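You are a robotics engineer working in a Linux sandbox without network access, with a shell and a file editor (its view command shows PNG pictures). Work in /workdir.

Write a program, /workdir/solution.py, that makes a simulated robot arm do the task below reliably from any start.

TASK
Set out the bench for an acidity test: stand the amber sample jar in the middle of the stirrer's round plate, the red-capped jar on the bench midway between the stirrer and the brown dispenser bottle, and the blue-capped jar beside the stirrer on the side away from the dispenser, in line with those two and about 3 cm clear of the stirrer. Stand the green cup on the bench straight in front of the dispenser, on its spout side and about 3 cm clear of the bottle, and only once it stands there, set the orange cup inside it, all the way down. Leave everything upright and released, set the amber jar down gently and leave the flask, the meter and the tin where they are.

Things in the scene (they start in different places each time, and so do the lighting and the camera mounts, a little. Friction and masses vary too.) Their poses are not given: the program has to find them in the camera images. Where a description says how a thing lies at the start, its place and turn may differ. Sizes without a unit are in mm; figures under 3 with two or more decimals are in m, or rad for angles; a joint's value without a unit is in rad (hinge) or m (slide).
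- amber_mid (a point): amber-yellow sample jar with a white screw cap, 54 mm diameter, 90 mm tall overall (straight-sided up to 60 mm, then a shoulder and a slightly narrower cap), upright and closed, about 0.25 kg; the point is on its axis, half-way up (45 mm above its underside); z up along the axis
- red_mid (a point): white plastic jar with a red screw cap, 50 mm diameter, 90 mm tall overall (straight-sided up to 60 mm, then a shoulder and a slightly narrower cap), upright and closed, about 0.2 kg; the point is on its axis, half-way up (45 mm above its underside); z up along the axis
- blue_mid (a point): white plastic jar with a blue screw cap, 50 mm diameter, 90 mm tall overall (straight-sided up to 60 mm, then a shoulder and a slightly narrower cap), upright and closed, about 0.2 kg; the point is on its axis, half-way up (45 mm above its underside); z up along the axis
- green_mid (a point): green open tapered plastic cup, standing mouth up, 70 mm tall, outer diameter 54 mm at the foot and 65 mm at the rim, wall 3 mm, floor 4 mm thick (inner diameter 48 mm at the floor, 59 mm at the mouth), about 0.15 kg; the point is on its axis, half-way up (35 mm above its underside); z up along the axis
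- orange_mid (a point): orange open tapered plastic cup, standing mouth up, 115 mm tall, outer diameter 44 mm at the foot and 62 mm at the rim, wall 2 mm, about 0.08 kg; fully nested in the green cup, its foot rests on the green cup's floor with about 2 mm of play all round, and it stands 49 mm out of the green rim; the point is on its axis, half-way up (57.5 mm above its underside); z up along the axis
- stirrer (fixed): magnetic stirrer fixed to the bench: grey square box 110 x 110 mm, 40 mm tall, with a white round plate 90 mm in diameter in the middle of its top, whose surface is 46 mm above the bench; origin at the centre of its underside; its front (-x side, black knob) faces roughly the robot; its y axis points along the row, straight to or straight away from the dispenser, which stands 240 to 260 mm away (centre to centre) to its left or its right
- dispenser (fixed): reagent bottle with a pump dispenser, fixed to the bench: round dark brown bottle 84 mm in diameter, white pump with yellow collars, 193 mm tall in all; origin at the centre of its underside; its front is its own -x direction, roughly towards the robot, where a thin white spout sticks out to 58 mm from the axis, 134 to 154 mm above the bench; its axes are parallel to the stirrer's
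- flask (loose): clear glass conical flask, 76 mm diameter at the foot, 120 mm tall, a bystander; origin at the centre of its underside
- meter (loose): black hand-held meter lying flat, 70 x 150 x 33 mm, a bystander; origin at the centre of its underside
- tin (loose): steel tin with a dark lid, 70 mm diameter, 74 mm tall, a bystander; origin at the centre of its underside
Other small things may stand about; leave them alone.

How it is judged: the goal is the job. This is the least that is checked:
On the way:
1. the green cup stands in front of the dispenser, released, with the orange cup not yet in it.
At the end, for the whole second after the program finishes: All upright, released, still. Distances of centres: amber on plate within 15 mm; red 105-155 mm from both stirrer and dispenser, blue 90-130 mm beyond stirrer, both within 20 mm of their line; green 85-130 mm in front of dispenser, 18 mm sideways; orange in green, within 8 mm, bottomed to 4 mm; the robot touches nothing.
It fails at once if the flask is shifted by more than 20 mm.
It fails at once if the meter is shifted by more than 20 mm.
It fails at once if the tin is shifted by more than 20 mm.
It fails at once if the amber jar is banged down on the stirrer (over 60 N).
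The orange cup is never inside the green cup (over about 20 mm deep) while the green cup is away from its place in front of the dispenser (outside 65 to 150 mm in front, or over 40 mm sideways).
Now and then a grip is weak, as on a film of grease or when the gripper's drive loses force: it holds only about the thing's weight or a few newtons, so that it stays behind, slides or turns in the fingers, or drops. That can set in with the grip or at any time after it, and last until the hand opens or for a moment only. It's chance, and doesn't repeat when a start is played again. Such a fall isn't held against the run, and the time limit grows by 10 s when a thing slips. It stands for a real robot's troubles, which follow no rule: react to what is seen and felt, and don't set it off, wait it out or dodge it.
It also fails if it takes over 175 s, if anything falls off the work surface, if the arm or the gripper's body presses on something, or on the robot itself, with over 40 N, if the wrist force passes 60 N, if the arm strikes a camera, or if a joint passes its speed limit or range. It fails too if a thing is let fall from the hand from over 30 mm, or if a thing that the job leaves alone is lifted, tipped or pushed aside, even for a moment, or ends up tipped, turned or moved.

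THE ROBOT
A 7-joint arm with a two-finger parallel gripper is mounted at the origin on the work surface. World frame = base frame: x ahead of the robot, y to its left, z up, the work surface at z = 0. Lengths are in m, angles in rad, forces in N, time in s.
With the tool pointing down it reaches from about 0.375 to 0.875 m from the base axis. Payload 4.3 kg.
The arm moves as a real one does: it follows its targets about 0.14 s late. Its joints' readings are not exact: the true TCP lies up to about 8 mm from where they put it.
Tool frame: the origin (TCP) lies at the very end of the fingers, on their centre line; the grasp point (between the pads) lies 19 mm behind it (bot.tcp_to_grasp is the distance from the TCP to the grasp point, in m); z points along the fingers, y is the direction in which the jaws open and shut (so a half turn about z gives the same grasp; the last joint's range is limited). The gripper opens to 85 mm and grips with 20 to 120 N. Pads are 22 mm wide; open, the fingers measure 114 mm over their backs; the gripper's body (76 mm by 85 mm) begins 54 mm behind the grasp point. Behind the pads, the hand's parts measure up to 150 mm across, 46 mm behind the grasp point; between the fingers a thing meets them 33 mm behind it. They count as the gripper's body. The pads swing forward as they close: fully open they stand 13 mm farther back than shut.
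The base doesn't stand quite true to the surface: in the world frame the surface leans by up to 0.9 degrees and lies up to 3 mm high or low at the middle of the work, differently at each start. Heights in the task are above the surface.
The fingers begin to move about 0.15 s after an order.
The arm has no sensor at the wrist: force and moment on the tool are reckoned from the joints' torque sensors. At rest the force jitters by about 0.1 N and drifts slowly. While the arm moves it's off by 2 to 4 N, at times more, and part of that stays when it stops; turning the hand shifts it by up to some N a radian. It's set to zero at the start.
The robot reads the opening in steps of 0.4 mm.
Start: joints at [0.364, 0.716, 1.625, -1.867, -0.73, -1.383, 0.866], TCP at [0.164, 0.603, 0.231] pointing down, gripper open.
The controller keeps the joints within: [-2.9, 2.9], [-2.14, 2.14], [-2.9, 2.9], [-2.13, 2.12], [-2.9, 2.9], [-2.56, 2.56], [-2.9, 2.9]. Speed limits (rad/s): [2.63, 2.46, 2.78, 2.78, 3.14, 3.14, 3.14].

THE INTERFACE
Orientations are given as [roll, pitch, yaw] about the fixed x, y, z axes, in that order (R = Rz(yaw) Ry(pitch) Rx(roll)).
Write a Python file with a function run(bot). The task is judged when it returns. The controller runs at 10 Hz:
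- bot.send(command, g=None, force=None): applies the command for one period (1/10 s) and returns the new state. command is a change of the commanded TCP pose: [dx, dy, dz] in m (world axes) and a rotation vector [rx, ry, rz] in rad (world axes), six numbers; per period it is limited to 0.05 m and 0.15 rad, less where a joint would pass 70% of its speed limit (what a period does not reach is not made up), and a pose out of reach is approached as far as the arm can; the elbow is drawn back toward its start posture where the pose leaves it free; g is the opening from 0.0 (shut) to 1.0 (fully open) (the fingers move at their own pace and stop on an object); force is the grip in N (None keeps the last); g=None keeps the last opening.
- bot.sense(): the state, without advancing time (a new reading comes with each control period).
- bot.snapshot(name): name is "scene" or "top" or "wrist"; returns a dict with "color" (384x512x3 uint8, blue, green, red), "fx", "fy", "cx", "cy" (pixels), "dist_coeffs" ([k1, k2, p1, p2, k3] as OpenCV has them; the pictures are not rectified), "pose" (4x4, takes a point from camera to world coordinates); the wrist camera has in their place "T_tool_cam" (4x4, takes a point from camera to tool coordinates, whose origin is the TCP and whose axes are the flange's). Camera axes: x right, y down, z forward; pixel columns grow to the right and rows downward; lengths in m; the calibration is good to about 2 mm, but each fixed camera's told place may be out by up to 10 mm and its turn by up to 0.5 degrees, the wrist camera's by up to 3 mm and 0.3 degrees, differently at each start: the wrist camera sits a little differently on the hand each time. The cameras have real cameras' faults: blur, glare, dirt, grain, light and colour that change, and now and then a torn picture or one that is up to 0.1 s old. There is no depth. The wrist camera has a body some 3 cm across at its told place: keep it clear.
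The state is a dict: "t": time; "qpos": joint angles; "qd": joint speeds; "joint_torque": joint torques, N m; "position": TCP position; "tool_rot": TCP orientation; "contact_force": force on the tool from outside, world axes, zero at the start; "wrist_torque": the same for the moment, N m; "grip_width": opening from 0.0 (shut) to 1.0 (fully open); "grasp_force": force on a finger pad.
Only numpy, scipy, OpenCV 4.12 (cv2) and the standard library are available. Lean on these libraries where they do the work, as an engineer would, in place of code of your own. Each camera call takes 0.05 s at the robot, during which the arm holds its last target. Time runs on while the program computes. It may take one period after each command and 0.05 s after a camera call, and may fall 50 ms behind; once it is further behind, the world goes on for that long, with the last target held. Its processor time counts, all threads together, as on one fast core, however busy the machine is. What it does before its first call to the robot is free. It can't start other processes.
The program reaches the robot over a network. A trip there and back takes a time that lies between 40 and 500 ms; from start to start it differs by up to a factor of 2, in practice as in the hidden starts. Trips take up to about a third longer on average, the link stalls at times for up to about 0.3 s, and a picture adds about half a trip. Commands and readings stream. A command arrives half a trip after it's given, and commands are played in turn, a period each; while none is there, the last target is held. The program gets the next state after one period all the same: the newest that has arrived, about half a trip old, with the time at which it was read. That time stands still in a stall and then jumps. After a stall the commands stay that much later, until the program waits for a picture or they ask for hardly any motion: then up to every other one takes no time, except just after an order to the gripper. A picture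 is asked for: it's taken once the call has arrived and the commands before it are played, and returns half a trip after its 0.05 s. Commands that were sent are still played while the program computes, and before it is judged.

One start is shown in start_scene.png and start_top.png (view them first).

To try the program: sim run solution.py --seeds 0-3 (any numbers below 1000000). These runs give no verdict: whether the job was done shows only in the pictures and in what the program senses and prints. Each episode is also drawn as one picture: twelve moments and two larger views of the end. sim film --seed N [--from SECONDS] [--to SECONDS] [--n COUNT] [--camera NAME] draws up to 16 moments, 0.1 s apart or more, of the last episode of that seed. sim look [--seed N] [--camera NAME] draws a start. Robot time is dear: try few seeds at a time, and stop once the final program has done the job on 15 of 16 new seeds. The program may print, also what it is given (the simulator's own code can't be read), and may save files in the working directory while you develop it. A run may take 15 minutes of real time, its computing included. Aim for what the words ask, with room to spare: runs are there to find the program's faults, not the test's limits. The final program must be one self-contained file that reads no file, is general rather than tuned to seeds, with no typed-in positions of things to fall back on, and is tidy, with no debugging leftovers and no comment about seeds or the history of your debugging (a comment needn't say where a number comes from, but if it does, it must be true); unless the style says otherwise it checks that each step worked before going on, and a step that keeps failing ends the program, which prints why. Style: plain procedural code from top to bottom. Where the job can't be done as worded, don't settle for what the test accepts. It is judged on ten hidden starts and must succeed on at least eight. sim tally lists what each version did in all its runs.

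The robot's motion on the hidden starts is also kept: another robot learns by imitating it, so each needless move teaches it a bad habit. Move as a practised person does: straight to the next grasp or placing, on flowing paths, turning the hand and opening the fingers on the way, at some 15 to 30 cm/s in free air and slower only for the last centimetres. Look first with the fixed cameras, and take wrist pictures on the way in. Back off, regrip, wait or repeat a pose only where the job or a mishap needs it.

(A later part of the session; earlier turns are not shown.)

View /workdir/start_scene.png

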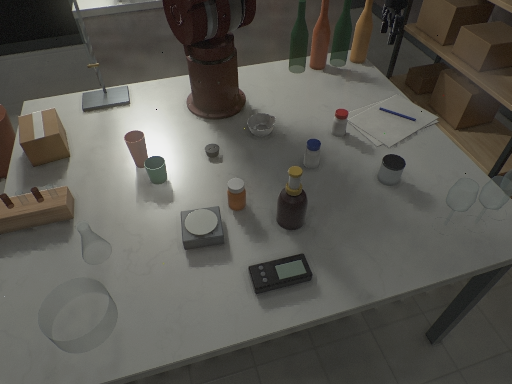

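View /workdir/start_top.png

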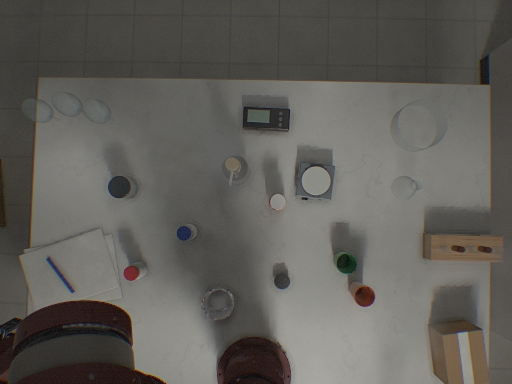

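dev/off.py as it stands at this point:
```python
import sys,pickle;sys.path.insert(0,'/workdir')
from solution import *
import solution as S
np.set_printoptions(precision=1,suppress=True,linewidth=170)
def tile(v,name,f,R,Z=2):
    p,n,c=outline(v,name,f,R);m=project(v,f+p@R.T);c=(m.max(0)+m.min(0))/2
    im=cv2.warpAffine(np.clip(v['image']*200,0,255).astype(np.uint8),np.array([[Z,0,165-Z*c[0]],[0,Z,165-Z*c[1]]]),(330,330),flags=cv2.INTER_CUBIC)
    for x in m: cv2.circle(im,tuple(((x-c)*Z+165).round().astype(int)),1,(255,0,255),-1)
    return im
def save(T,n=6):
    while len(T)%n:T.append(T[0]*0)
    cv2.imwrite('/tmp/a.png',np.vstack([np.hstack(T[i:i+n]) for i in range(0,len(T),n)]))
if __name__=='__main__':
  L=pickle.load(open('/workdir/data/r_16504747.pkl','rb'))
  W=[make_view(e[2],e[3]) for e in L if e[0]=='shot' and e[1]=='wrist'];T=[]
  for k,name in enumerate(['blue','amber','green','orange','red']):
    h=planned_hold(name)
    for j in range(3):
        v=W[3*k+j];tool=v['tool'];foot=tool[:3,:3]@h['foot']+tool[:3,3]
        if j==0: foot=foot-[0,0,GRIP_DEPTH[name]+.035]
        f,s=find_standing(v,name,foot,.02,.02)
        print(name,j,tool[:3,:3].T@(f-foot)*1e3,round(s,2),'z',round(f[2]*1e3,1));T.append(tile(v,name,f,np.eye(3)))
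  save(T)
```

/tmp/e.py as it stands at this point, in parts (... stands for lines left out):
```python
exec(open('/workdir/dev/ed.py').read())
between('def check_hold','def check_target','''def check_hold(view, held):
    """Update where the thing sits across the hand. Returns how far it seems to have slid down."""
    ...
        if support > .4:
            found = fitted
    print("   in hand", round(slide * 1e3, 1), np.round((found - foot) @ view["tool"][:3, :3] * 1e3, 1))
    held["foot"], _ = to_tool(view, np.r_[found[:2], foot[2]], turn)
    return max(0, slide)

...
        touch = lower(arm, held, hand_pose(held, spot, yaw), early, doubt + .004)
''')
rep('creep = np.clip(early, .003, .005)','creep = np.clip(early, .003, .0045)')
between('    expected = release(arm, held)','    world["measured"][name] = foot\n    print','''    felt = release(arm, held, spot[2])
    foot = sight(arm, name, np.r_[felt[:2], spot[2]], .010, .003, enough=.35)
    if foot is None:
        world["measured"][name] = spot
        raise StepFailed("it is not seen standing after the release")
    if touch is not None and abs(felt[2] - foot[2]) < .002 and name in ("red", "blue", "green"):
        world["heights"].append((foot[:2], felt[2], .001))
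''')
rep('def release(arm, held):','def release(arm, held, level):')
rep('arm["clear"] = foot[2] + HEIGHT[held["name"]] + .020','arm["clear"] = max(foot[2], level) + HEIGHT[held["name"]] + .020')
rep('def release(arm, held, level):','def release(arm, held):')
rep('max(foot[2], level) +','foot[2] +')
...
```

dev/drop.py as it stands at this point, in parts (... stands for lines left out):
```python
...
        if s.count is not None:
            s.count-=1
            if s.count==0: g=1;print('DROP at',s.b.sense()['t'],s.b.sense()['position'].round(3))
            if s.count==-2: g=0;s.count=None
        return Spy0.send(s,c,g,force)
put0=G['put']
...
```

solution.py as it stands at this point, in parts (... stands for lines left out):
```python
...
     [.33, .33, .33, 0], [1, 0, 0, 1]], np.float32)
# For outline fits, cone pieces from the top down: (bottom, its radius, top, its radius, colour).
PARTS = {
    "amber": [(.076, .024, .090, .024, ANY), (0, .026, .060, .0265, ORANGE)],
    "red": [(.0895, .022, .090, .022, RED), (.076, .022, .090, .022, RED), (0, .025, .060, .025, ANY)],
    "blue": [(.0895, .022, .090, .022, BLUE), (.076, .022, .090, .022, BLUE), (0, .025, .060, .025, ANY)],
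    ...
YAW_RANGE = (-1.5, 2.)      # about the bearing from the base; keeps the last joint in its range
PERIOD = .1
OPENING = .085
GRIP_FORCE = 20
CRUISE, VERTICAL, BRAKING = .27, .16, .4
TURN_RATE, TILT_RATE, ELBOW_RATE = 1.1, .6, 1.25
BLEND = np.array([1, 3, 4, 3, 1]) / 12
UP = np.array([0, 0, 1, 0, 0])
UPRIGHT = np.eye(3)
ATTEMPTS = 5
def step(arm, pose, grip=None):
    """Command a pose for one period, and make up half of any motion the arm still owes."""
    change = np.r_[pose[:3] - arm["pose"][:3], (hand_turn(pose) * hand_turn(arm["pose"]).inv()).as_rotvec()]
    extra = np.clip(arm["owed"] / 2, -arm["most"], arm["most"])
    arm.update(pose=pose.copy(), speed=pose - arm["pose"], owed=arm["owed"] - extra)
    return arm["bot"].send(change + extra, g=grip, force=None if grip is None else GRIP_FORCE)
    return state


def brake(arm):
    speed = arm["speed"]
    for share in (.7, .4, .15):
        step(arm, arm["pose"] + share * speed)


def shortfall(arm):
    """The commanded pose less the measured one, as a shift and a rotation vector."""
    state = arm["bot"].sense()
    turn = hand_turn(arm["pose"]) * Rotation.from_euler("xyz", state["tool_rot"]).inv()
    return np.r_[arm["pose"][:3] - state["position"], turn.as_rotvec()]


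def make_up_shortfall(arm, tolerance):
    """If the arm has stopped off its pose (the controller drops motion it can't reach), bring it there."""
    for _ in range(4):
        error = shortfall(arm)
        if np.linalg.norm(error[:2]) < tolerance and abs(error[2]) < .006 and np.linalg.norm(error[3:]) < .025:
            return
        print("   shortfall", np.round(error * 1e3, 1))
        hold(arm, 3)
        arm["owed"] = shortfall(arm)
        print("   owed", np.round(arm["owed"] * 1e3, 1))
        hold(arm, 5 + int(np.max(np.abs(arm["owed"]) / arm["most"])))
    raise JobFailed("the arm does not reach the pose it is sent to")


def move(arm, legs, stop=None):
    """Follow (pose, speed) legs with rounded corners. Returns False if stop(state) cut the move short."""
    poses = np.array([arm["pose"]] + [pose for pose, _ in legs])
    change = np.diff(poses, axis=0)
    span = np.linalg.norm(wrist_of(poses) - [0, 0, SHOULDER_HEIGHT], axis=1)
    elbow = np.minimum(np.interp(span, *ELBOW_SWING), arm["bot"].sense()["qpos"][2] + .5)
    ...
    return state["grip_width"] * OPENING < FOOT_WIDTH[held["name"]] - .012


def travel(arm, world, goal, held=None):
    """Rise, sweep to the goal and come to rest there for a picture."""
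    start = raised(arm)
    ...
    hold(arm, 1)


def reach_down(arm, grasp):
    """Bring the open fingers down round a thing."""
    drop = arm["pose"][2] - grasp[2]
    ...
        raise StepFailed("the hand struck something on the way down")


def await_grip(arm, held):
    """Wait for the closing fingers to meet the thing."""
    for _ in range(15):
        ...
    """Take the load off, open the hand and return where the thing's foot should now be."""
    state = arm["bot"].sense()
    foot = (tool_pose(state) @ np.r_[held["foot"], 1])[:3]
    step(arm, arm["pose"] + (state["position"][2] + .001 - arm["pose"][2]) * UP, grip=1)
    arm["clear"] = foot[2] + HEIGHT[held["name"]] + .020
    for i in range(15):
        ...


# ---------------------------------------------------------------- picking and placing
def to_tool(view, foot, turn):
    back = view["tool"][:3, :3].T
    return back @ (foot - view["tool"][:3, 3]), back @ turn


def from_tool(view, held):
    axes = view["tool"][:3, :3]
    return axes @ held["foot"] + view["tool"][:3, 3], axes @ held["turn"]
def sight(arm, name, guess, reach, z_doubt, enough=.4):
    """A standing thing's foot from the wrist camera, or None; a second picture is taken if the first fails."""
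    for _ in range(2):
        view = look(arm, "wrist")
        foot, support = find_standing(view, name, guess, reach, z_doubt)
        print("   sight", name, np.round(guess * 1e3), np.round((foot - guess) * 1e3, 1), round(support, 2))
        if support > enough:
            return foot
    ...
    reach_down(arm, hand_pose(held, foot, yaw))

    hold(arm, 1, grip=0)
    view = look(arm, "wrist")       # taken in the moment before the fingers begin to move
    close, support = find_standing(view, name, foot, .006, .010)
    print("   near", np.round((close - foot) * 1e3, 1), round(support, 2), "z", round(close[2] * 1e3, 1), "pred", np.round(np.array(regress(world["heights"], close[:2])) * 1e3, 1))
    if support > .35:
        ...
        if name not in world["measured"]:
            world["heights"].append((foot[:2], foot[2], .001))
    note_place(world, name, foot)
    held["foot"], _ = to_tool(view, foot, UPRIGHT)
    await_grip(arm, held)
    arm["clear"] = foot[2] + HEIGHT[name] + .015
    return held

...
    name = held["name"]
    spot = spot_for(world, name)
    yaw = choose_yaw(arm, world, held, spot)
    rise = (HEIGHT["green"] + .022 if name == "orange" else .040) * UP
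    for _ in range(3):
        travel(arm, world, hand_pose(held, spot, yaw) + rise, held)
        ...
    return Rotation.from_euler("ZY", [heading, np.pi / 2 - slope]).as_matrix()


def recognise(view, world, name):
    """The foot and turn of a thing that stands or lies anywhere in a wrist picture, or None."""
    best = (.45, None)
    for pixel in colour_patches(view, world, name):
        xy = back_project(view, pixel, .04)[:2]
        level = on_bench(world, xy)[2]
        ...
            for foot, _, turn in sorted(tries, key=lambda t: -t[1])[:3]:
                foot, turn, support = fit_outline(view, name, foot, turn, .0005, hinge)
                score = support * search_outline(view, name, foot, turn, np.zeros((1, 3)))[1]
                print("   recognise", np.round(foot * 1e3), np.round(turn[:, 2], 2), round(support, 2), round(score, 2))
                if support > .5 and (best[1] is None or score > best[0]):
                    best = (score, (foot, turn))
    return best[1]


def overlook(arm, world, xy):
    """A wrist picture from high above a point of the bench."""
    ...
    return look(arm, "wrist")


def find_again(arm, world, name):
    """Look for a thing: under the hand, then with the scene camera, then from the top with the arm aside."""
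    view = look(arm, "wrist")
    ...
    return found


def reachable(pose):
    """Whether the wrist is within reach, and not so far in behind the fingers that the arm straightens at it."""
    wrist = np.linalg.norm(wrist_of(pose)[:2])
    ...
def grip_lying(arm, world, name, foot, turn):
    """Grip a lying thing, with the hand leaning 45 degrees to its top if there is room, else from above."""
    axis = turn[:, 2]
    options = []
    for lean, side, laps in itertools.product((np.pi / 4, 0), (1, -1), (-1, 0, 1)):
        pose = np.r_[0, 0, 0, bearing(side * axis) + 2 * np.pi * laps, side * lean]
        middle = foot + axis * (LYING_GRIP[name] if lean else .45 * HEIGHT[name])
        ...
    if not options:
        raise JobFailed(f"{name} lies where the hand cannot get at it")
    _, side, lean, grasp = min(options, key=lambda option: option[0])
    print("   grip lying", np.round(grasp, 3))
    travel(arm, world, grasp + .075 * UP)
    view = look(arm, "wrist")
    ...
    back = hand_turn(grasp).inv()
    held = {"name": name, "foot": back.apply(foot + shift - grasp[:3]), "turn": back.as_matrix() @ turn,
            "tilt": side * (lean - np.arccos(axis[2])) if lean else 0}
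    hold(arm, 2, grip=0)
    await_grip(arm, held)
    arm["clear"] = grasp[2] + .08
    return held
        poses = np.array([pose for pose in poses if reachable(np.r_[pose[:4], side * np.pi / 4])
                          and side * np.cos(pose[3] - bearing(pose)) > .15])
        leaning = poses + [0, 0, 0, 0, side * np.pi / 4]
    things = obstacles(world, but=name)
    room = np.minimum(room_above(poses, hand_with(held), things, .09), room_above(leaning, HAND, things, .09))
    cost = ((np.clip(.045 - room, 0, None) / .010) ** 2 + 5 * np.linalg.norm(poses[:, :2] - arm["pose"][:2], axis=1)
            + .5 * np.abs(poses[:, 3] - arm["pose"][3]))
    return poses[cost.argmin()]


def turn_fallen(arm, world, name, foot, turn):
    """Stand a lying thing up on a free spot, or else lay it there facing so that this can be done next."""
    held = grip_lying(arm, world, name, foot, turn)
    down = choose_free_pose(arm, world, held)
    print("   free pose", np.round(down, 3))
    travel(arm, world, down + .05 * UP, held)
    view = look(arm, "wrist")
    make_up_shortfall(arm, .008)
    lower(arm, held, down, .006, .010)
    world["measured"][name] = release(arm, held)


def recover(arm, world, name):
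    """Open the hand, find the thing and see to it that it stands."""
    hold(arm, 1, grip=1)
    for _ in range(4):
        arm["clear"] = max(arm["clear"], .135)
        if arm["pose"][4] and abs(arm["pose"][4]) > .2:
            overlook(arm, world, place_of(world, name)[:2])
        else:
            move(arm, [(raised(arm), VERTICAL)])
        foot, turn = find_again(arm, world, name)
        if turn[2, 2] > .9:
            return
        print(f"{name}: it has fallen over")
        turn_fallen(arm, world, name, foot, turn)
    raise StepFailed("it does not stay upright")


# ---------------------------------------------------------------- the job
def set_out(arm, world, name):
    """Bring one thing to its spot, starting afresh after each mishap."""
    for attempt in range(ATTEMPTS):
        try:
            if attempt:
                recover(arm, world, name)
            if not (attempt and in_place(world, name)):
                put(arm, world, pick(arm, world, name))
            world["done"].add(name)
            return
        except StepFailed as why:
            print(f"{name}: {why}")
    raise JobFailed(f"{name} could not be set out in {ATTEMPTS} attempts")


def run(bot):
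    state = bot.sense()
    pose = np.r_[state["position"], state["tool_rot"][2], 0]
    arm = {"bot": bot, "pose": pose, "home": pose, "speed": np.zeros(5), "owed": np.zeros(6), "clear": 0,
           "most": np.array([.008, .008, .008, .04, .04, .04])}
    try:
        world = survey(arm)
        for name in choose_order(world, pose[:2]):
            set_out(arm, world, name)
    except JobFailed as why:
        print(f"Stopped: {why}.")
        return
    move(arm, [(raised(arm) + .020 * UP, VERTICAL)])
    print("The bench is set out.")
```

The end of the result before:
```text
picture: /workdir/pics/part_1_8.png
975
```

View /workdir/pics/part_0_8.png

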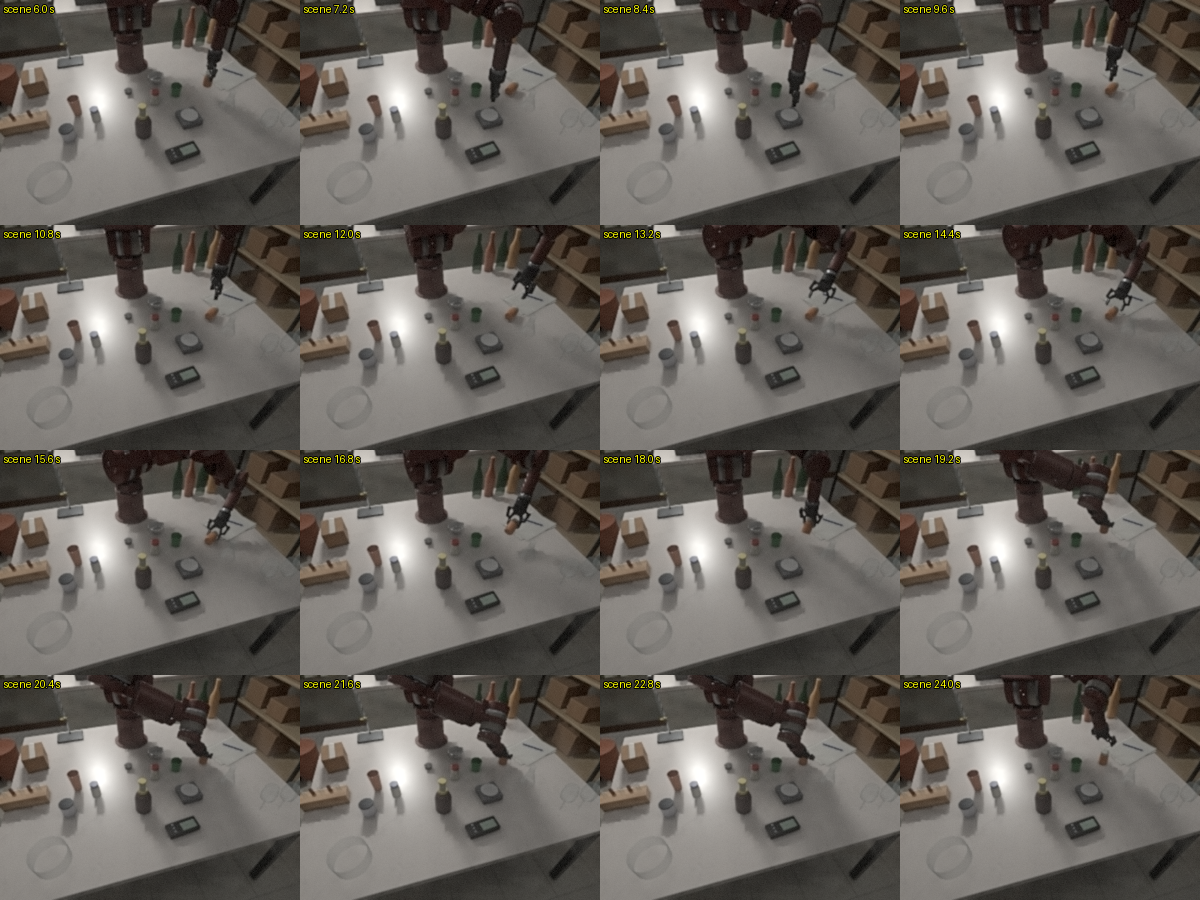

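```bash
cd /workdir; cat > dev/ev4.py <<'E'
import sys;sys.path.insert(0,'/workdir/dev')
from off import *
RUNS={'16826984':'green amber blue orange red','16808766':'blue amber green red orange','16810827':'amber green blue orange red','17580863':'blue green red amber orange','17578886':'amber green blue orange red','17581820':'amber green red blue orange','17580413':'amber green red blue orange'}
def est(v,name,f,t,g,sc0):
    jaws=v['tool'][:3,1];p,nn,c=outline(v,name,f,t);k=nn[:,1]<-.3
    px=project(v,(f+g[:,:1]*jaws-g[:,1:]*[0,0,1])[:,None]+p[k]@t.T)
    return g[np.tanh(colour_fall(v,px,1.5*nn[k],c[k])/sc0).mean(1).argmax(),1]*1e3
g=np.array([(a,b) for a in np.arange(-.005,.0051,.001) for b in np.arange(-.005,.04,.0005)]);g0=g[g[:,1]<.005]
R=[]
for r,o in RUNS.items():
    L=pickle.load(open(f'/workdir/data/r_{r}.pkl','rb'));G=[i for i,e in enumerate(L) if e[0]=='send' and e[2]==0]
    for name,i in zip(o.split(),G):
        S=[e for e in L[i:] if e[0]=='shot'][:2];W=[make_view(e[2],e[3]) for e in S]
        st=next(e[3] for e in L[i:] if e[3]['grasp_force']>5)
        tilt=GRIP_TILT.get(name,0);turn=hand_turn([0,0,0,0,tilt]).inv().as_matrix()
        h={"name":name,"tilt":tilt,"turn":turn,"foot":[0,0,-GRIP_DEPTH[name]]-HEIGHT[name]*turn[:,2]}
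        n,s=find_standing(W[0],name,from_tool(W[0],h)[0],.012,.01);h['foot'],h['turn']=to_tool(W[0],n,UPRIGHT)
        a=est(W[1],name,*from_tool(W[1],h),g,.25);ref=est(W[0],name,n,UPRIGHT,g0,.25)
        h['foot'],h['turn']=to_tool({'tool':tool_pose(st)},n,UPRIGHT)
        b=est(W[1],name,*from_tool(W[1],h),g,.25)
        print(r[-4:],name.ljust(7),np.array([a,b,ref,b-ref]));R.append([a,b,b-ref])
R=np.array(R);R=R[R[:,0]<8];print(R.mean(0),R.std(0))
E
python3 dev/ev4.py
```

```text
6984 green   [-0.5 -0.  -0.5  0.5]
6984 amber   [16.  16.  -0.5 16.5]
6984 blue    [ 1.  1. -1.  2.]
6984 orange  [-0.  -0.5 -0.5  0. ]
6984 red     [ 0.5 -0.  -1.5  1.5]
8766 blue    [-2.  -1.  -1.5  0.5]
8766 amber   [ 3.   1.5 -0.   1.5]
8766 green   [ 1.   0.5 -0.   0.5]
8766 red     [-1.  -1.  -0.5 -0.5]
8766 orange  [ 0.5  2.  -0.   2. ]
0827 amber   [ 2.  1. -0.  1.]
0827 green   [-0.5 -1.5 -0.5 -1. ]
0827 blue    [-0.   0.5 -0.5  1. ]
0827 orange  [ 2.5  1.  -0.   1. ]
0827 red     [-0.  -0.   0.5 -0.5]
0863 blue    [ 2.5  1.  -0.   1. ]
0863 green   [-5.  -5.  -0.5 -4.5]
0863 red     [ 1.5  1.5 -0.5  2. ]
0863 amber   [-0.   2.5  0.5  2. ]
0863 orange  [ 2.5  2.5 -0.   2.5]
8886 amber   [ 2.   1.5 -0.   1.5]
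8886 green   [-2.  -2.5 -0.5 -2. ]
8886 blue    [ 1.   0.5 -1.   1.5]
8886 orange  [ 2.  2. -0.  2.]
8886 red     [-0. -0. -0.  0.]
1820 amber   [-0. -0. -0.  0.]
1820 green   [-5.  -2.5 -1.  -1.5]
1820 red     [ 2.  -1.5 -0.5 -1. ]
1820 blue    [-1.  -0.5 -0.5  0. ]
1820 orange  [ 3.   1.5 -0.5  2. ]
0413 amber   [ 1.   0.5 -0.   0.5]
0413 green   [ 4.5  2.  -0.   2. ]
0413 red     [-2.  1. -1.  2.]
0413 blue    [ 0.5  0.5 -0.   0.5]
0413 orange  [-0.  1. -0.  1.]
[0.4 0.3 0.6] [2.  1.6 1.4]
```

```bash
cd /workdir; cat > /tmp/e.py <<'E'
exec(open('/workdir/dev/ed.py').read())
rep('(.076, .024, .090, .024, ANY)','(.076, .0238, .090, .0238, ANY)')
between('def brake','def shortfall','''def brake(arm):
    """Come to a stop while rising, so that empty fingers stay off what they have lost."""
    speed = arm["speed"] * [1, 1, 0, 1, 1]
    for share, rise in ((.7, .010), (.4, .012), (.15, .006)):
        step(arm, arm["pose"] + share * speed + rise * UP)


''')
between('def make_up_shortfall','def move(','''def make_up_shortfall(arm, tolerance):
    """If the arm has come to rest off its pose (the controller drops motion it can't reach), bring it there."""
    for _ in range(4):
        for _ in range(3):
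            error = shortfall(arm)
            if np.linalg.norm(error[:2]) < tolerance and abs(error[2]) < .009 and np.linalg.norm(error[3:]) < .025:
                return
            print("   shortfall", np.round(error * 1e3, 1))
            hold(arm, 1)
        arm["owed"] = shortfall(arm)
        print("   owed", np.round(arm["owed"] * 1e3, 1))
        if np.all(np.abs(arm["owed"]) < MOST_MADE_UP):
            return
        hold(arm, 4 + int(np.max(np.abs(arm["owed"]) / MOST_MADE_UP)))
    raise JobFailed("the arm does not reach the pose it is sent to")


''')
rep('-arm["most"], arm["most"]','-MOST_MADE_UP, MOST_MADE_UP')
rep('UP = np.array([0, 0, 1, 0, 0])','MOST_MADE_UP = np.array([.008, .008, .008, .04, .04, .04])      # lost motion made up per period\nUP = np.array([0, 0, 1, 0, 0])')
between('def travel(','def reach_down','''def check_held(arm, world, held):
    """If the hand has lost its thing, note where and stop."""
    state = arm["bot"].sense()
    if is_empty(held, state):
        world["measured"][held["name"]] = on_bench(world, state["position"][:2])
        brake(arm)
        raise StepFailed("it slipped out of the hand")


def travel(arm, world, goal, held=None):
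    """Rise, sweep to the goal and come to rest there for a picture."""
    start = raised(arm)
    route = choose_route(start, goal, hand_with(held), obstacles(world, but=held and held["name"]))
    pieces = np.linalg.norm(np.diff(route[:, :3], axis=0), axis=1)
    speeds = np.clip(np.sqrt(2 * BRAKING * (np.cumsum(pieces[::-1])[::-1] - pieces / 2)), .03, CRUISE)
    arm["clear"] = 0
    if move(arm, [(start, VERTICAL), *zip(route[1:], speeds)], held and functools.partial(is_empty, held)):
        hold(arm, 1)
    if held:
        check_held(arm, world, held)


''')
between('def await_grip','def release','''def await_grip(arm, name):
    """Wait for the closing fingers to grip; a grip that feels weak is taken anew. Returns the state."""
    for _ in range(3):
        widths = []
        while len(widths) < 6 or widths[-3] - widths[-1] > .001:
            state = hold(arm, 1)
            widths.append(state["grip_width"] * OPENING)
            if state["grasp_force"] > FIRM:
                break
        print("   grip", round(state["t"], 1), round(state["grip_width"] * 85, 1), round(state["grasp_force"], 1), np.round(shortfall(arm) * 1e3, 1))
        if not FOOT_WIDTH[name] - .012 < widths[-1] < WIDTH[name] + .006:
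            raise StepFailed("the fingers did not close on it")
        if state["grasp_force"] > FIRM:
            arm["owed"] = shortfall(arm) * [1, 1, 0, 1, 1, 1]
            return state
        print(f"{name}: the grip feels weak, taking it anew")
        hold(arm, 4, grip=1)
        hold(arm, 1, grip=0)
    raise StepFailed("the grip stays weak")


def lower(arm, world, held, down, early, late):
    """Lower the held thing to the pose down, creeping from early above it to late below it until it touches.

    Returns how it ended ("touch", "slide" in the fingers, or "air") and how far above that pose.
    """
    check_held(arm, world, held)
    gap = arm["pose"][2] - down[2]
    early = min(early, gap)
    first = arm["bot"].sense()
    lifts = [first["contact_force"][2]] * 4

    def ending(state):
        creeping = state["position"][2] < down[2] + early + .001
        if lifts[-1] - np.median(lifts[-6:-1]) > (3 if creeping else 6):
            return "touch"
        return "slide" if (first["grip_width"] - state["grip_width"]) * OPENING > .0018 else "air"

    def stop(state):
        lifts.append(state["contact_force"][2])
        return ending(state) != "air"

    heights = np.minimum([max(gap - .010, early + .010), early + .008, early, -late], gap)
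    speeds = [.08, .12, .04, np.clip(early, .003, .0045)]
    move(arm, [(down + height * UP, speed) for height, speed in zip(heights, speeds)], stop)
    state = arm["bot"].sense()
    print("   lower", round(state["t"], 1), ending(state), np.round((state["position"] - down[:3]) * 1e3, 1), "early", round(early * 1e3, 1), np.round(np.array(lifts[-4:]) - lifts[-5], 1), "yaw", round(down[3], 2))
    check_held(arm, world, held)
    return ending(state), state["position"][2] - down[2]


def ease_off(arm, grip=None):
    """Take back the motion that is still under way."""
    step(arm, arm["pose"] + (arm["bot"].sense()["position"][2] + .001 - arm["pose"][2]) * UP, grip)


''')
rep('GRIP_FORCE = 20','GRIP_FORCE, FIRM = 20, 11      # the grip ordered, and the least pad force that counts as a grip')
rep('''    step(arm, arm["pose"] + (state["position"][2] + .001 - arm["pose"][2]) * UP, grip=1)''','''    ease_off(arm, grip=1)''')
between('def to_tool','def from_tool','''def to_tool(tool, point):
    return tool[:3, :3].T @ (point - tool[:3, 3])


''')
rep('''    held["foot"], _ = to_tool(view, foot, UPRIGHT)
    await_grip(arm, held)
''','''    held["foot"] = to_tool(tool_pose(await_grip(arm, name)), foot)
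''')
rep('held["foot"], _ = to_tool(view, np.r_[found[:2], foot[2]], turn)','held["foot"] = to_tool(view["tool"], np.r_[found[:2], foot[2]])')
between('    rise = (HEIGHT["green"] + .022','    felt = release','''    # The hand waits high enough to clear the green cup, or the thing itself should it drop.
    rise = HEIGHT["green"] + .022 if name == "orange" else GRIP_DEPTH[name] + .017
    above = hand_pose(held, spot, yaw) + rise * UP
    travel(arm, world, above, held)
    for _ in range(ATTEMPTS):
        view = look(arm, "wrist")
        slide = check_hold(view, held)
        check_target(view, world, name)
        make_up_shortfall(arm, .003 if name == "orange" else .006)
        spot = spot_for(world, name)
        doubt = .001 + 1.5 * regress(world["heights"], spot[:2])[1]
        early = doubt + max(0, 1.25 * (slide - .0015))
        ending, height = lower(arm, world, held, hand_pose(held, spot, yaw), early, doubt + .004)
        if ending == "air" or ending == "touch" and height < early + (.004 if name == "orange" else .008):
            break
        print(f"{name}: a {ending} was felt {height * 1000:.0f} mm above its spot, looking again")
        ease_off(arm)
        if ending == "touch":
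            move(arm, [(arm["pose"] + .020 * UP, VERTICAL)])
        hold(arm, 2)
    else:
        raise JobFailed(f"{name} does not go down on its spot")

''')
rep('if touch is not None and abs(felt','if ending == "touch" and abs(felt')
rep('''def recognise(view, world, name):''','''def recognise(view, world, name):''')
rep('''    best = (.45, None)
    for pixel in colour_patches(view, world, name):''','''    best = (0, None)
    expected = project(view, place_of(world, name) + [0, 0, COLOUR_HEIGHT[name]])
    for pixel in colour_patches(view, world, name) + [expected]:''')
rep('if support > .5 and (best[1] is None or score > best[0]):','if support > .5 and score > best[0]:')
rep('''                print("   recognise", np.round(foot * 1e3), np.round(turn[:, 2], 2), round(support, 2), round(score, 2))''','''                if support > .35: print("   recognise", np.round(foot * 1e3), np.round(turn[:, 2], 2), round(support, 2), round(score, 2))''')
rep('''                    best = (score, (foot, turn))
    return best[1]''','''                    best = (score, (foot, turn))
        if best[1]:
            break
    return best[1]''')
between('def find_again','def reachable','''def search_views(arm, world, name):
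    """Wrist pictures to look for a thing in: where it was last, then wherever a fixed camera sees its colour."""
    last = place_of(world, name)[:2]
    arm["clear"] = max(arm["clear"], HEIGHT[name] + .035)
    if np.linalg.norm(arm["pose"][:2] - last) < .04 and abs(arm["pose"][4]) < .2:
        move(arm, [(raised(arm), VERTICAL)])
        hold(arm, 2)
        yield look(arm, "wrist")
    else:
        yield overlook(arm, world, last)
    for camera in ("scene", "top"):
        if camera == "top":
            yield overlook(arm, world, last)
            travel(arm, world, arm["home"])
        fixed = look(arm, camera)
        for pixel in colour_patches(fixed, world, name, world["first maps"][camera][name]):
            yield overlook(arm, world, back_project(fixed, pixel, .04)[:2])


def find_again(arm, world, name):
    """The foot and turn of a thing that has been lost, and the picture that shows it."""
    for view in search_views(arm, world, name):
        found = recognise(view, world, name)
        if found:
            world["measured"][name] = found[0]
            return *found, view
    raise StepFailed("it is nowhere to be seen")


''')
between('    options = []\n    for lean','    print("   grip lying"','''    things = obstacles(world, but=name)
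    options = []
    grips = [(np.pi / 4, LYING_GRIP[name])] + [(0, share * HEIGHT[name]) for share in (.45, .6, .2)]
    for (lean, along), side, laps in itertools.product(grips, (1, -1), (-1, 0, 1)):
        pose = np.r_[0, 0, 0, bearing(side * axis) + 2 * np.pi * laps, side * lean]
        pose[:3] = foot + along * axis + hand_turn(pose).apply([0, 0, .013])
        room = room_above([pose], HAND, things, .09)[0]
        if reachable(pose) and room > (.012 if lean else -.005):
            cost = (max(0, .015 - room) / .005) ** 2 + .1 * abs(pose[3] - bearing(pose)) - 10 * lean
            options.append((cost + abs(along / HEIGHT[name] - .45), side, lean, pose))
    if not options:
        raise JobFailed(f"{name} lies where the hand cannot get at it")
    _, side, lean, grasp = min(options, key=lambda option: option[0])
''')
rep('''    hold(arm, 2, grip=0)
    await_grip(arm, held)''','''    hold(arm, 2, grip=0)
    await_grip(arm, name)''')
rep('''    view = look(arm, "wrist")
    make_up_shortfall(arm, .008)
    lower(arm, held, down, .006, .010)''','''    view = look(arm, "wrist")
    make_up_shortfall(arm, .008)
    lower(arm, world, held, down, .006, .010)''')
between('def recover(',None,'''def recover(arm, world, name):
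    """Open the hand, find the thing and see to it that it stands. Returns the finished things it may have knocked."""
    lost_at = place_of(world, name)
    hold(arm, 1, grip=1)
    foot, turn, view = find_again(arm, world, name)
    knocked = []
    if turn[2, 2] < .9 or np.linalg.norm((foot - lost_at)[:2]) > .03 or name == "orange":
        for other in world["done"]:
            place = place_of(world, other)
            if min(np.linalg.norm((place - point)[:2]) for point in (foot, lost_at)) < .13:
                seen, support = find_standing(view, other, place, .004, .001)
                if support < .4 or np.linalg.norm(seen - place) > .007:
                    knocked.append(other)
    for _ in range(ATTEMPTS):
        if turn[2, 2] > .9:
            return knocked
        print(f"{name}: it has fallen over")
        turn_fallen(arm, world, name, foot, turn)
        foot, turn, _ = find_again(arm, world, name)
    raise StepFailed("it does not stay upright")


# ---------------------------------------------------------------- the job
def set_out(arm, world):
    """Bring each thing to its spot, starting afresh with it after a mishap."""
    todo = list(choose_order(world, arm["pose"][:2]))
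    lost, failures = set(), dict.fromkeys(LOOSE, 0)
    while todo:
        name = todo[0]
        try:
            if name in lost:
                knocked = recover(arm, world, name)
                lost.remove(name)
                if in_place(world, name):
                    world["done"].add(todo.pop(0))
                if "orange" in world["done"] and "green" in knocked:
                    knocked.remove("green")       # it is checked through the orange cup that stands in it
                world["done"] -= set(knocked)
                lost |= set(knocked)
                todo[:0] = knocked
            else:
                put(arm, world, pick(arm, world, name))
                world["done"].add(todo.pop(0))
        except StepFailed as why:
            print(f"{name}: {why}")
            lost.add(name)
            failures[name] += 1
            if failures[name] == ATTEMPTS:
                raise JobFailed(f"{name} could not be set out in {ATTEMPTS} attempts") from why


def run(bot):
    state = bot.sense()
    pose = np.r_[state["position"], state["tool_rot"][2], 0]
    arm = {"bot": bot, "pose": pose, "home": pose, "speed": np.zeros(5), "owed": np.zeros(6), "clear": 0}
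    try:
        set_out(arm, survey(arm))
    except JobFailed as why:
        print(f"Stopped: {why}.")
        return
    move(arm, [(raised(arm) + .020 * UP, VERTICAL)])
    print("The bench is set out.")
''')
done()
E
python3 /tmp/e.py; sed -i "s/^DROP=.*/DROP={'amber':12,'red':11,'blue':13,'green':12,'orange':11}/; s/if s.count==-2: g=0/if s.count==-1: g=0/" dev/drop.py
time sim run dev/drop.py --seeds 8-9 | grep -v -e near -e 'in hand' -e stirrer
```

```text
seed 8: stopped at 195.01 s: out of time (195.01 s, 2.83 s of it while the program computed)
  peaks (forces smoothed over 0.04 s; joint_speed as a share of its limit): {'wrist_N': 51.75, 'joint_speed': 0.61}
  printed:
       sight amber [427. 375.   0.] [-0.9  9.9  2. ] 0.89
       grip 5.3 52.5 19.2 [-0.4 -0.2 -0.7 -0.2  0.8 -0.2]
    DROP at 6.4333 [0.475 0.332 0.121]
    amber: it slipped out of the hand
       recognise [537. 280.   2.] [0. 0. 1.] 0.36 0.14
       recognise [552. 245.  28.] [-0.4   0.92  0.  ] 0.47 0.2
       recognise [521. 316.  27.] [ 0.41 -0.91  0.  ] 0.56 0.25
    amber: it has fallen over
       grip lying [0.538 0.279 0.014 1.994 0.   ]
       lying again [-3.   5.1 -1.1] [-0.02 -0.01 -0.  ] 0.47
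       grip 12.1 52.5 21.4 [ 0.   0.3 -0.4  1.   0.   0.6]
       free pose [0.417 0.365 0.015 2.689 0.   ]
       lower 16.9 touch [1.3 1.7 0.3] early 6.0 [-0.1 -0.  -0.  22.2] yaw 2.69
       recognise [449. 359.  27.] [-0.88  0.47  0.  ] 0.86 0.59
       recognise [449. 359.  28.] [-0.89  0.46  0.  ] 0.88 0.6
       recognise [371. 403.  28.] [ 0.86 -0.51  0.  ] 0.43 0.18
    amber: it has fallen over
       grip lying [ 0.407  0.381  0.018 -0.483 -0.785]
       lying again [-6.5 -3.6 -1.4] [-0.01 -0.01 -0.  ] 0.52
       grip 25.9 52.2 23.6 [ 0.3 -2.5  0.5 -5.1  0.9 -2.3]
       free pose [ 0.385  0.374  0.048 -0.445  0.785]
       lower 32.4 touch [-0.1 -2.1 -0.4] early 6.0 [0.2 0.1 0.2 8. ] yaw -0.45
       recognise [392. 374.   0.] [0. 0. 1.] 0.69 0.32
       sight amber [392. 374.   0.] [ 0.7 -1.   0.1] 0.69
       grip 38.5 52.9 18.5 [ 0.3  2.9 -0.6  5.8  1.  -2.4]
       lower 43.6 touch [ 0.2  0.8 -0.6] early 3.0 [-0.2 -0.1 -0.2  8. ] yaw -0.25
       sight amber [614. 189.  48.] [-0.3  0.4 -1.3] 0.71
       placed amber [-0.1  1.2 -1.3]
       sight red [435.  55.   2.] [ 3.1 -1.8  0. ] 0.8
       grip 48.9 48.5 20.8 [-2.5 -1.  -1.6 -1.5  4.1  0.5]
    DROP at 49.8583 [0.467 0.055 0.107]
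    red: it slipped out of the hand
       recognise [575.  61.  26.] [-0.91 -0.42  0.  ] 0.49 0.2
       recognise [568.  73.  27.] [-0.8 -0.6  0. ] 0.38 0.13
       recognise [577.  61.  27.] [-0.91 -0.42  0.  ] 0.63 0.27
       recognise [579.  56.  28.] [-0.93 -0.37  0.  ] 0.45 0.17
       recognise [426.  -9.  27.] [0.91 0.41 0.  ] 0.38 0.1
    red: it has fallen over
       grip lying [0.54  0.044 0.014 0.433 0.   ]
       lying again [-4.3  1.2 -1.9] [ 0. -0.  0.] 0.6
       grip 57.8 48.5 23.0 [ 2.2  0.5 -1.   3.6 -1.9 -0.5]
       free pose [4.850e-01 1.000e-03 1.500e-02 1.735e+00 0.000e+00]
       lower 62.8 touch [1.8 0.3 0.6] early 6.0 [-0.   0.1  2.7 32.2] yaw 1.73
       recognise [486.  43.  27.] [ 0.15 -0.99  0.  ] 0.74 0.46
       recognise [486.  43.  27.] [ 0.14 -0.99  0.  ] 0.72 0.45
       recognise [ 520. -132.   28.] [-0.22  0.97  0.  ] 0.37 0.17
    red: it has fallen over
       grip lying [ 0.492 -0.003  0.018 -1.424  0.785]
       lying again [-2.5 -5.3 -1. ] [-0. -0. -0.] 0.67
       grip 71.5 48.2 23.4 [ 0.1  0.  -0.5 -0.6 -0.   1.2]
       free pose [ 0.481 -0.017  0.05  -1.467 -0.785]
       lower 77.9 touch [-0.   0.   0.6] early 6.0 [ 0.1 -0.  -0.1  5.5] yaw -1.47
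       recognise [483. -14.   2.] [0. 0. 1.] 0.73 0.56
       sight red [483. -14.   2.] [-0.3 -0.6  0. ] 0.81
       grip 84.2 48.5 19.0 [-0.4 -0.  -0.9  0.2  0.9 -0.4]
       lower 88.5 touch [-0.4  0.  -0.1] early 3.2 [-0.  -0.  -0.2 11.8] yaw -1.02
       sight red [624.  62.   2.] [ 0.2 -0.2 -0.4] 0.63
       placed red [-0.2 -0.1 -0.3]
       sight green [396. 194.   2.] [ 2.6  2.2 -0.9] 0.96
       grip 93.6 63.0 15.8 [-1.3 -1.4 -1.7 -2.8  1.9  0. ]
    DROP at 94.6667 [0.44  0.111 0.091]
    green: it slipped out of the hand
       recognise [421.  71.   2.] [0. 0. 1.] 0.39 0.09
       recognise [443.  51.  26.] [-0.75  0.66  0.08] 0.74 0.24
       recognise [443.  51.  26.] [-0.75  0.65  0.08] 0.75 0.24
       recognise [390. 102.  28.] [ 0.66 -0.75  0.08] 0.52 0.12
    green: it has fallen over
       grip lying [ 0.419  0.072  0.016 -0.716  0.   ]
       lying again [ 0.6  2.8 -1.8] [-0.01 -0.01 -0.  ] 0.67
       grip 100.8 60.5 16.3 [ 0.9  1.  -1.5  2.9  0.1 -0.9]
       free pose [0.371 0.322 0.018 2.675 0.   ]
       lower 107.5 touch [-0.8 -0.3  0.7] early 6.0 [ 0.1  0.3  1.  14.4] yaw 2.68
       recognise [341. 334.  26.] [ 0.89 -0.44  0.08] 0.69 0.28
       recognise [341. 334.  26.] [ 0.9  -0.44  0.08] 0.69 0.28
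    green: it has fallen over
       grip lying [ 0.376  0.317  0.02  -0.457  0.785]
       lying again [-1.6  2.5 -1.3] [-0.01 -0.02 -0.  ] 0.69
       grip 116.2 63.8 17.9 [ 0.2 -0.9 -0.6 -1.7 -0.4  0.6]
       free pose [ 0.373  0.307  0.039 -0.494 -0.707]
       lower 123.2 touch [-0.5 -1.3 -2.1] early 6.0 [-0.1  0.   0.1  5.5] yaw -0.49
       recognise [369. 309.  -0.] [0. 0. 1.] 1.0 0.64
       sight green [369. 309.  -0.] [-0.6 -0.  -0. ] 0.94
       grip 129.2 63.4 15.8 [ 0.   0.7 -1.4  1.3  0.2  1.1]
       lower 134.9 touch [-0.5 -0.5 -1.7] early 3.5 [0.1 0.1 0.  3.8] yaw -0.39
       sight green [531. -74.   3.] [ 0.8  0.4 -1.6] 0.64
       placed green [ 0.2 -0.2 -0.6]
       sight orange [ 406. -377.    1.] [-3.7 -8.4  2.1] 0.84
       grip 139.7 60.9 17.2 [ 0.6  0.7 -0.5  1.8 -1.4  0. ]
    DROP at 140.6833 [ 0.393 -0.336  0.158]
    orange: it slipped out of the hand
       recognise [ 346. -211.   22.] [-0.97  0.23  0.08] 0.55 0.31
       recognise [ 341. -225.   23.] [-0.91  0.4   0.08] 0.4 0.18
    orange: it has fallen over
       grip lying [ 0.323 -0.206  0.011 -0.237  0.   ]
       lying again [13.9 -1.7 -0.1] [-0. -0.  0.] 0.23
    orange: it has rolled on
       recognise [ 344. -211.   22.] [-0.97  0.23  0.08] 0.65 0.44
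       recognise [ 344. -211.   23.] [-0.97  0.22  0.08] 0.62 0.42
    orange: it has fallen over
       grip lying [ 0.321 -0.206  0.011 -0.232  0.   ]
       lying again [ 8.6 -4.4 -0.8] [0.   0.02 0.  ] 0.22
    orange: it has rolled on
       recognise [ 343. -211.   22.] [-0.97  0.23  0.08] 0.68 0.46
       recognise [ 345. -208.   23.] [-0.98  0.18  0.08] 0.43 0.28
    orange: it has fallen over
       grip lying [ 0.32  -0.206  0.011 -0.232  0.   ]
       lying again [ 2.9 -1.1 -1.9] [0.   0.01 0.  ] 0.38
       grip 152.3 48.9 18.2 [-0.5 -0.2 -0.9  0.2  0.9 -0.8]
       free pose [ 0.353 -0.337  0.013  1.183  0.   ]
       lower 157.5 touch [-0.2 -0.1 -0.8] early 6.0 [-0.1 -0.2 -0.3 10.6] yaw 1.18
       recognise [ 357. -319.   22.] [-0.37 -0.92  0.08] 0.73 0.48
       recognise [ 357. -319.   22.] [-0.37 -0.92  0.08] 0.72 0.48
       recognise [ 304. -427.   25.] [0.52 0.85 0.08] 0.41 0.18
    orange: it has fallen over
       grip lying [ 0.326 -0.396  0.02  -1.956  0.785]
       lying again [3.1 0.1 0.3] [-0.  0.  0.] 0.82
       grip 166.3 60.9 19.3 [-0.1  0.6 -0.8  0.4  1.4  2. ]
       free pose [ 0.341 -0.423  0.085 -2.077 -0.707]
       lower 172.7 touch [-0.1  0.3  0.3] early 6.0 [0.  0.1 0.1 9.4] yaw -2.08
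       recognise [ 343. -419.    2.] [0. 0. 1.] 1.0 0.92
       sight orange [ 343. -419.    2.] [-1.4 -0.3  0.6] 0.91
       grip 178.5 60.1 16.7 [ 0.4 -0.5 -0.8 -0.9 -1.4 -0. ]
       green [ 2.  -1.3 -0. ] 0.55
       lower 183.5 touch [-0.1  0.1  0.3] early 2.0 [-0.  -0.1 -0.2 11.7] yaw -0.76
       sight orange [533. -75.   5.] [-0.8  0.8  1. ] 0.63
       placed orange [-0.9  0.9  1. ]
       sight blue [ 480. -289.    2.] [ 3.7  0.6 -0.2] 0.8
       grip 188.2 48.9 18.1 [ 0.1  0.1 -0.7  0.4 -0.4  0.5]
    DROP at 189.3667 [ 0.466 -0.235  0.153]
    blue: it slipped out of the hand
       recognise [ 435. -110.    2.] [0. 0. 1.] 0.79 0.58
       sight blue [ 435. -110.    2.] [-1.   0.2 -0.3] 0.78
     line 27, in run
        try: G['run'](s)
             ~~~~~~~~^^^
      File "solution.py", line 1032, in run
        set_out(arm, survey(arm))
        ~~~~~~~^^^^^^^^^^^^^^^^^^
      File "solution.py", line 1017, in set_out
        put(arm, world, pick(arm, world, name))
                        ~~~~^^^^^^^^^^^^^^^^^^
      File "solution.py", line 719, in pick
        held["foot"] = to_tool(tool_pose(await_grip(arm, name)), foot)
                                         ~~~~~~~~~~^^^^^^^^^^^
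      File "solution.py", line 612, in await_grip
        state = hold(arm, 1)
      File "solution.py", line 511, in hold
        state = step(arm, arm["pose"], None if i else grip)
      File "solution.py", line 506, in step
        return arm["bot"].send(change + extra, g=grip, force=None if grip is None else GRIP_FORCE)
               ~~~~~~~~~~~~~~~^^^^^^^^^^^^^^^^^^^^^^^^^^^^^^^^^^^^^^^^^^^^^^^^^^^^^^^^^^^^^^^^^^^^
      File "/workdir/dev/drop.py", line 19, in send
        return Spy0.send(s,c,g,force)
               ~~~~~~~~~^^^^^^^^^^^^^
      File "/workdir/dev/drop.py", line 7, in send
        r=s.b.send(c,g=g,force=force);s.log.append(('send',c,g,r));return r
    Over: ended
    
    LOG /workdir/data/r_18090561.pkl 194.9083
seed 9: ran (147.17 s, 3.11 s of it while the program computed)
  peaks (forces smoothed over 0.04 s; joint_speed as a share of its limit): {'wrist_N': 34.54, 'joint_speed': 0.6}
  printed:
       sight amber [557. 337.   0.] [-7.4  0.  -1.2] 0.91
       grip 5.5 52.5 19.2 [-0.4 -0.2 -0.7 -0.   0.9  0.1]
    DROP at 6.6417 [0.531 0.274 0.145]
    amber: it slipped out of the hand
       recognise [469. 264.   0.] [0. 0. 1.] 0.41 0.22
       recognise [492. 236.  26.] [-0.66  0.75  0.  ] 0.72 0.44
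       recognise [444. 290.  25.] [ 0.66 -0.75  0.  ] 0.61 0.28
    amber: it has fallen over
       grip lying [ 0.465  0.266  0.013 -0.85   0.   ]
       lying again [-1.9 -1.1 -0.2] [-0. -0. -0.] 0.76
       grip 13.4 52.5 21.7 [-0.5 -0.2 -1.3 -1.6  2.3  0.4]
       free pose [0.439 0.205 0.014 2.17  0.   ]
       lower 19.5 touch [1.1 0.9 1.8] early 6.0 [-0.1 -0.2  2.2  4.9] yaw 2.17
       recognise [425. 241.  25.] [ 0.56 -0.83  0.  ] 0.8 0.49
       recognise [425. 241.  25.] [ 0.57 -0.83  0.  ] 0.8 0.49
       recognise [462. 186.  26.] [-0.55  0.84  0.  ] 0.42 0.2
    amber: it has fallen over
       grip lying [ 0.452  0.202  0.016 -0.97   0.785]
       lying again [-6.4 -7.2  0.4] [0. 0. 0.] 0.89
       grip 28.1 52.2 23.5 [ 0.7  0.4 -0.3  0.4 -0.7 -1. ]
       free pose [ 0.554  0.233  0.046 -1.037 -0.785]
       lower 34.0 touch [-0.1  0.1  1.8] early 6.0 [0.1 0.1 0.  5.9] yaw -1.04
       recognise [552. 240.  -2.] [0. 0. 1.] 0.82 0.52
       sight amber [552. 240.  -2.] [0.6 0.4 0.4] 0.8
       grip 40.1 52.5 18.7 [-0.1 -0.1 -0.7 -0.  -0.  -0.1]
       lower 45.7 touch [-0.3  0.1 -1.1] early 3.2 [ 0.1 -0.   0.1  9.9] yaw -0.59
       sight amber [ 658. -118.   47.] [-0.   0.6 -0.7] 0.72
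       placed amber [-0.3  0.6 -0.7]
       sight green [ 494. -227.    2.] [-0.3 -2.2  0. ] 0.93
       grip 50.2 64.5 15.7 [-0.7  0.9 -1.7  1.5  1.9  0.5]
    DROP at 51.3167 [ 0.486 -0.165  0.168]
    green: it slipped out of the hand
       recognise [ 500. -116.   27.] [ 0.34 -0.94  0.08] 0.76 0.26
       recognise [ 520. -187.   29.] [-0.16  0.98  0.08] 0.42 0.1
       recognise [ 500. -116.   27.] [ 0.34 -0.94  0.08] 0.77 0.27
    green: it has fallen over
       grip lying [ 0.51  -0.146  0.017 -1.22   0.   ]
       lying again [-2.9  0.7 -0.7] [-0.01 -0.    0.  ] 0.72
       grip 57.1 60.5 16.4 [ 0.3 -0.7 -1.4 -2.   0.7 -0.8]
       free pose [ 0.476 -0.093  0.018 -1.578  0.   ]
       lower 61.5 touch [-0.8  0.2  0. ] early 6.0 [-0.3 -0.3  0.   3.9] yaw -1.58
       recognise [475. -62.  27.] [-0.02 -1.    0.08] 0.72 0.28
    green: it has fallen over
       grip lying [ 0.475 -0.101  0.021 -1.59   0.785]
       lying again [-3.7 -0.8 -2. ] [ 0. -0.  0.] 0.73
       grip 67.1 63.8 19.0 [ 0.5  0.5 -1.1  0.5 -0.3 -1.1]
       free pose [ 0.449 -0.179  0.041 -1.562 -0.707]
       lower 73.5 touch [-0.3  0.6 -0.1] early 6.0 [0.1 0.1 0.4 6.8] yaw -1.56
       recognise [ 450. -176.    1.] [0. 0. 1.] 1.0 0.65
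       sight green [ 450. -176.    1.] [-0.2  1.1  0.3] 0.93
       grip 79.3 63.4 15.9 [-0.3 -0.4 -1.3 -1.1  0.8  0.5]
       lower 84.1 touch [-0.7  0.3 -0.5] early 2.6 [ 0.   0.2  0.2 10.3] yaw 0.35
       sight green [536. 120.   1.] [-0.1  0.4 -0.8] 0.67
       placed green [-0.8  0.7 -0.5]
       sight orange [370. 304.  -0.] [-0.9  5.7  2.3] 0.84
       grip 88.5 60.1 17.2 [-0.  -0.6 -1.2  0.8  1.3  0.2]
    DROP at 89.5333 [0.415 0.256 0.168]
    orange: it slipped out of the hand
       recognise [523. 206.  21.] [0.86 0.5  0.08] 0.68 0.42
       recognise [524. 204.  22.] [0.84 0.53 0.08] 0.56 0.34
       recognise [613. 271.  22.] [-0.74 -0.67  0.08] 0.35 0.09
    orange: it has fallen over
       grip lying [0.568 0.232 0.013 0.523 0.   ]
       lying again [-1.3  0.2 -1.3] [-0.  0. -0.] 0.67
       grip 94.9 54.0 17.3 [ 0.1 -1.4 -0.9 -1.   1.  -1.4]
       free pose [0.486 0.254 0.014 1.839 0.   ]
       lower 99.8 touch [ 0.7 -1.1  0.4] early 6.0 [-0.   0.1  2.6 20.2] yaw 1.84
       recognise [503. 203.  22.] [-0.26  0.96  0.08] 0.75 0.49
    orange: it has fallen over
       grip lying [0.481 0.282 0.02  1.835 0.785]
       lying again [-2.7 -0.3 -1.1] [-0.01 -0.   -0.  ] 0.73
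       grip 106.6 60.9 21.3 [ 0.6 -0.3 -0.7  0.4  3.5 -1. ]
       free pose [ 0.464  0.283  0.083  1.733 -0.707]
       lower 113.2 touch [-0.1 -1.8 -1.5] early 6.0 [-0.2  0.   0.1 13.8] yaw 1.73
       recognise [465. 278.   1.] [0. 0. 1.] 1.0 0.94
       sight orange [465. 278.   1.] [-1.3  0.6  0.3] 0.94
       grip 118.7 60.5 16.8 [-0.6  1.8 -1.2  1.3 -0.8 -0.2]
       green [ 1.5  1.2 -0. ] 0.53
       lower 122.7 touch [-0.3 -0.1  1. ] early 2.0 [-0.1 -0.  -0.3 19.6] yaw 0.97
       sight orange [537. 122.   4.] [-0.9  0.1  1.5] 0.69
       placed orange [-1.2  0.1  1.5]
       sight blue [472.  25.   2.] [ 2.9 -0.8  0.3] 0.81
       grip 127.0 48.5 19.3 [ 0.2  0.2 -0.6 -0.4 -0.8 -0.2]
    DROP at 128.1583 [ 0.513 -0.06   0.155]
    blue: it slipped out of the hand
       recognise [ 539. -414.   29.] [-0.82  0.57  0.  ] 0.42 0.12
       recognise [ 403. -319.   28.] [ 0.82 -0.57  0.  ] 0.48 0.15
       recognise [ 406. -316.   27.] [ 0.78 -0.62  0.  ] 0.47 0.16
       recognise [ 537. -415.   28.] [-0.81  0.58  0.  ] 0.47 0.14
       recognise [ 404. -317.   28.] [ 0.8 -0.6  0. ] 0.65 0.23
       recognise [ 406. -315.   28.] [ 0.78 -0.63  0.  ] 0.57 0.19
    blue: it has fallen over
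    Stopped: blue lies where the hand cannot get at it.
    LOG /workdir/data/r_18041398.pkl 145.4917
seed 8 drawn, picture: /workdir/pics/film_34_8.png
seed 9 drawn, picture: /workdir/pics/film_34_9.png
2 run

real	3m33.741s
user	0m0.026s
sys	0m0.021s
```

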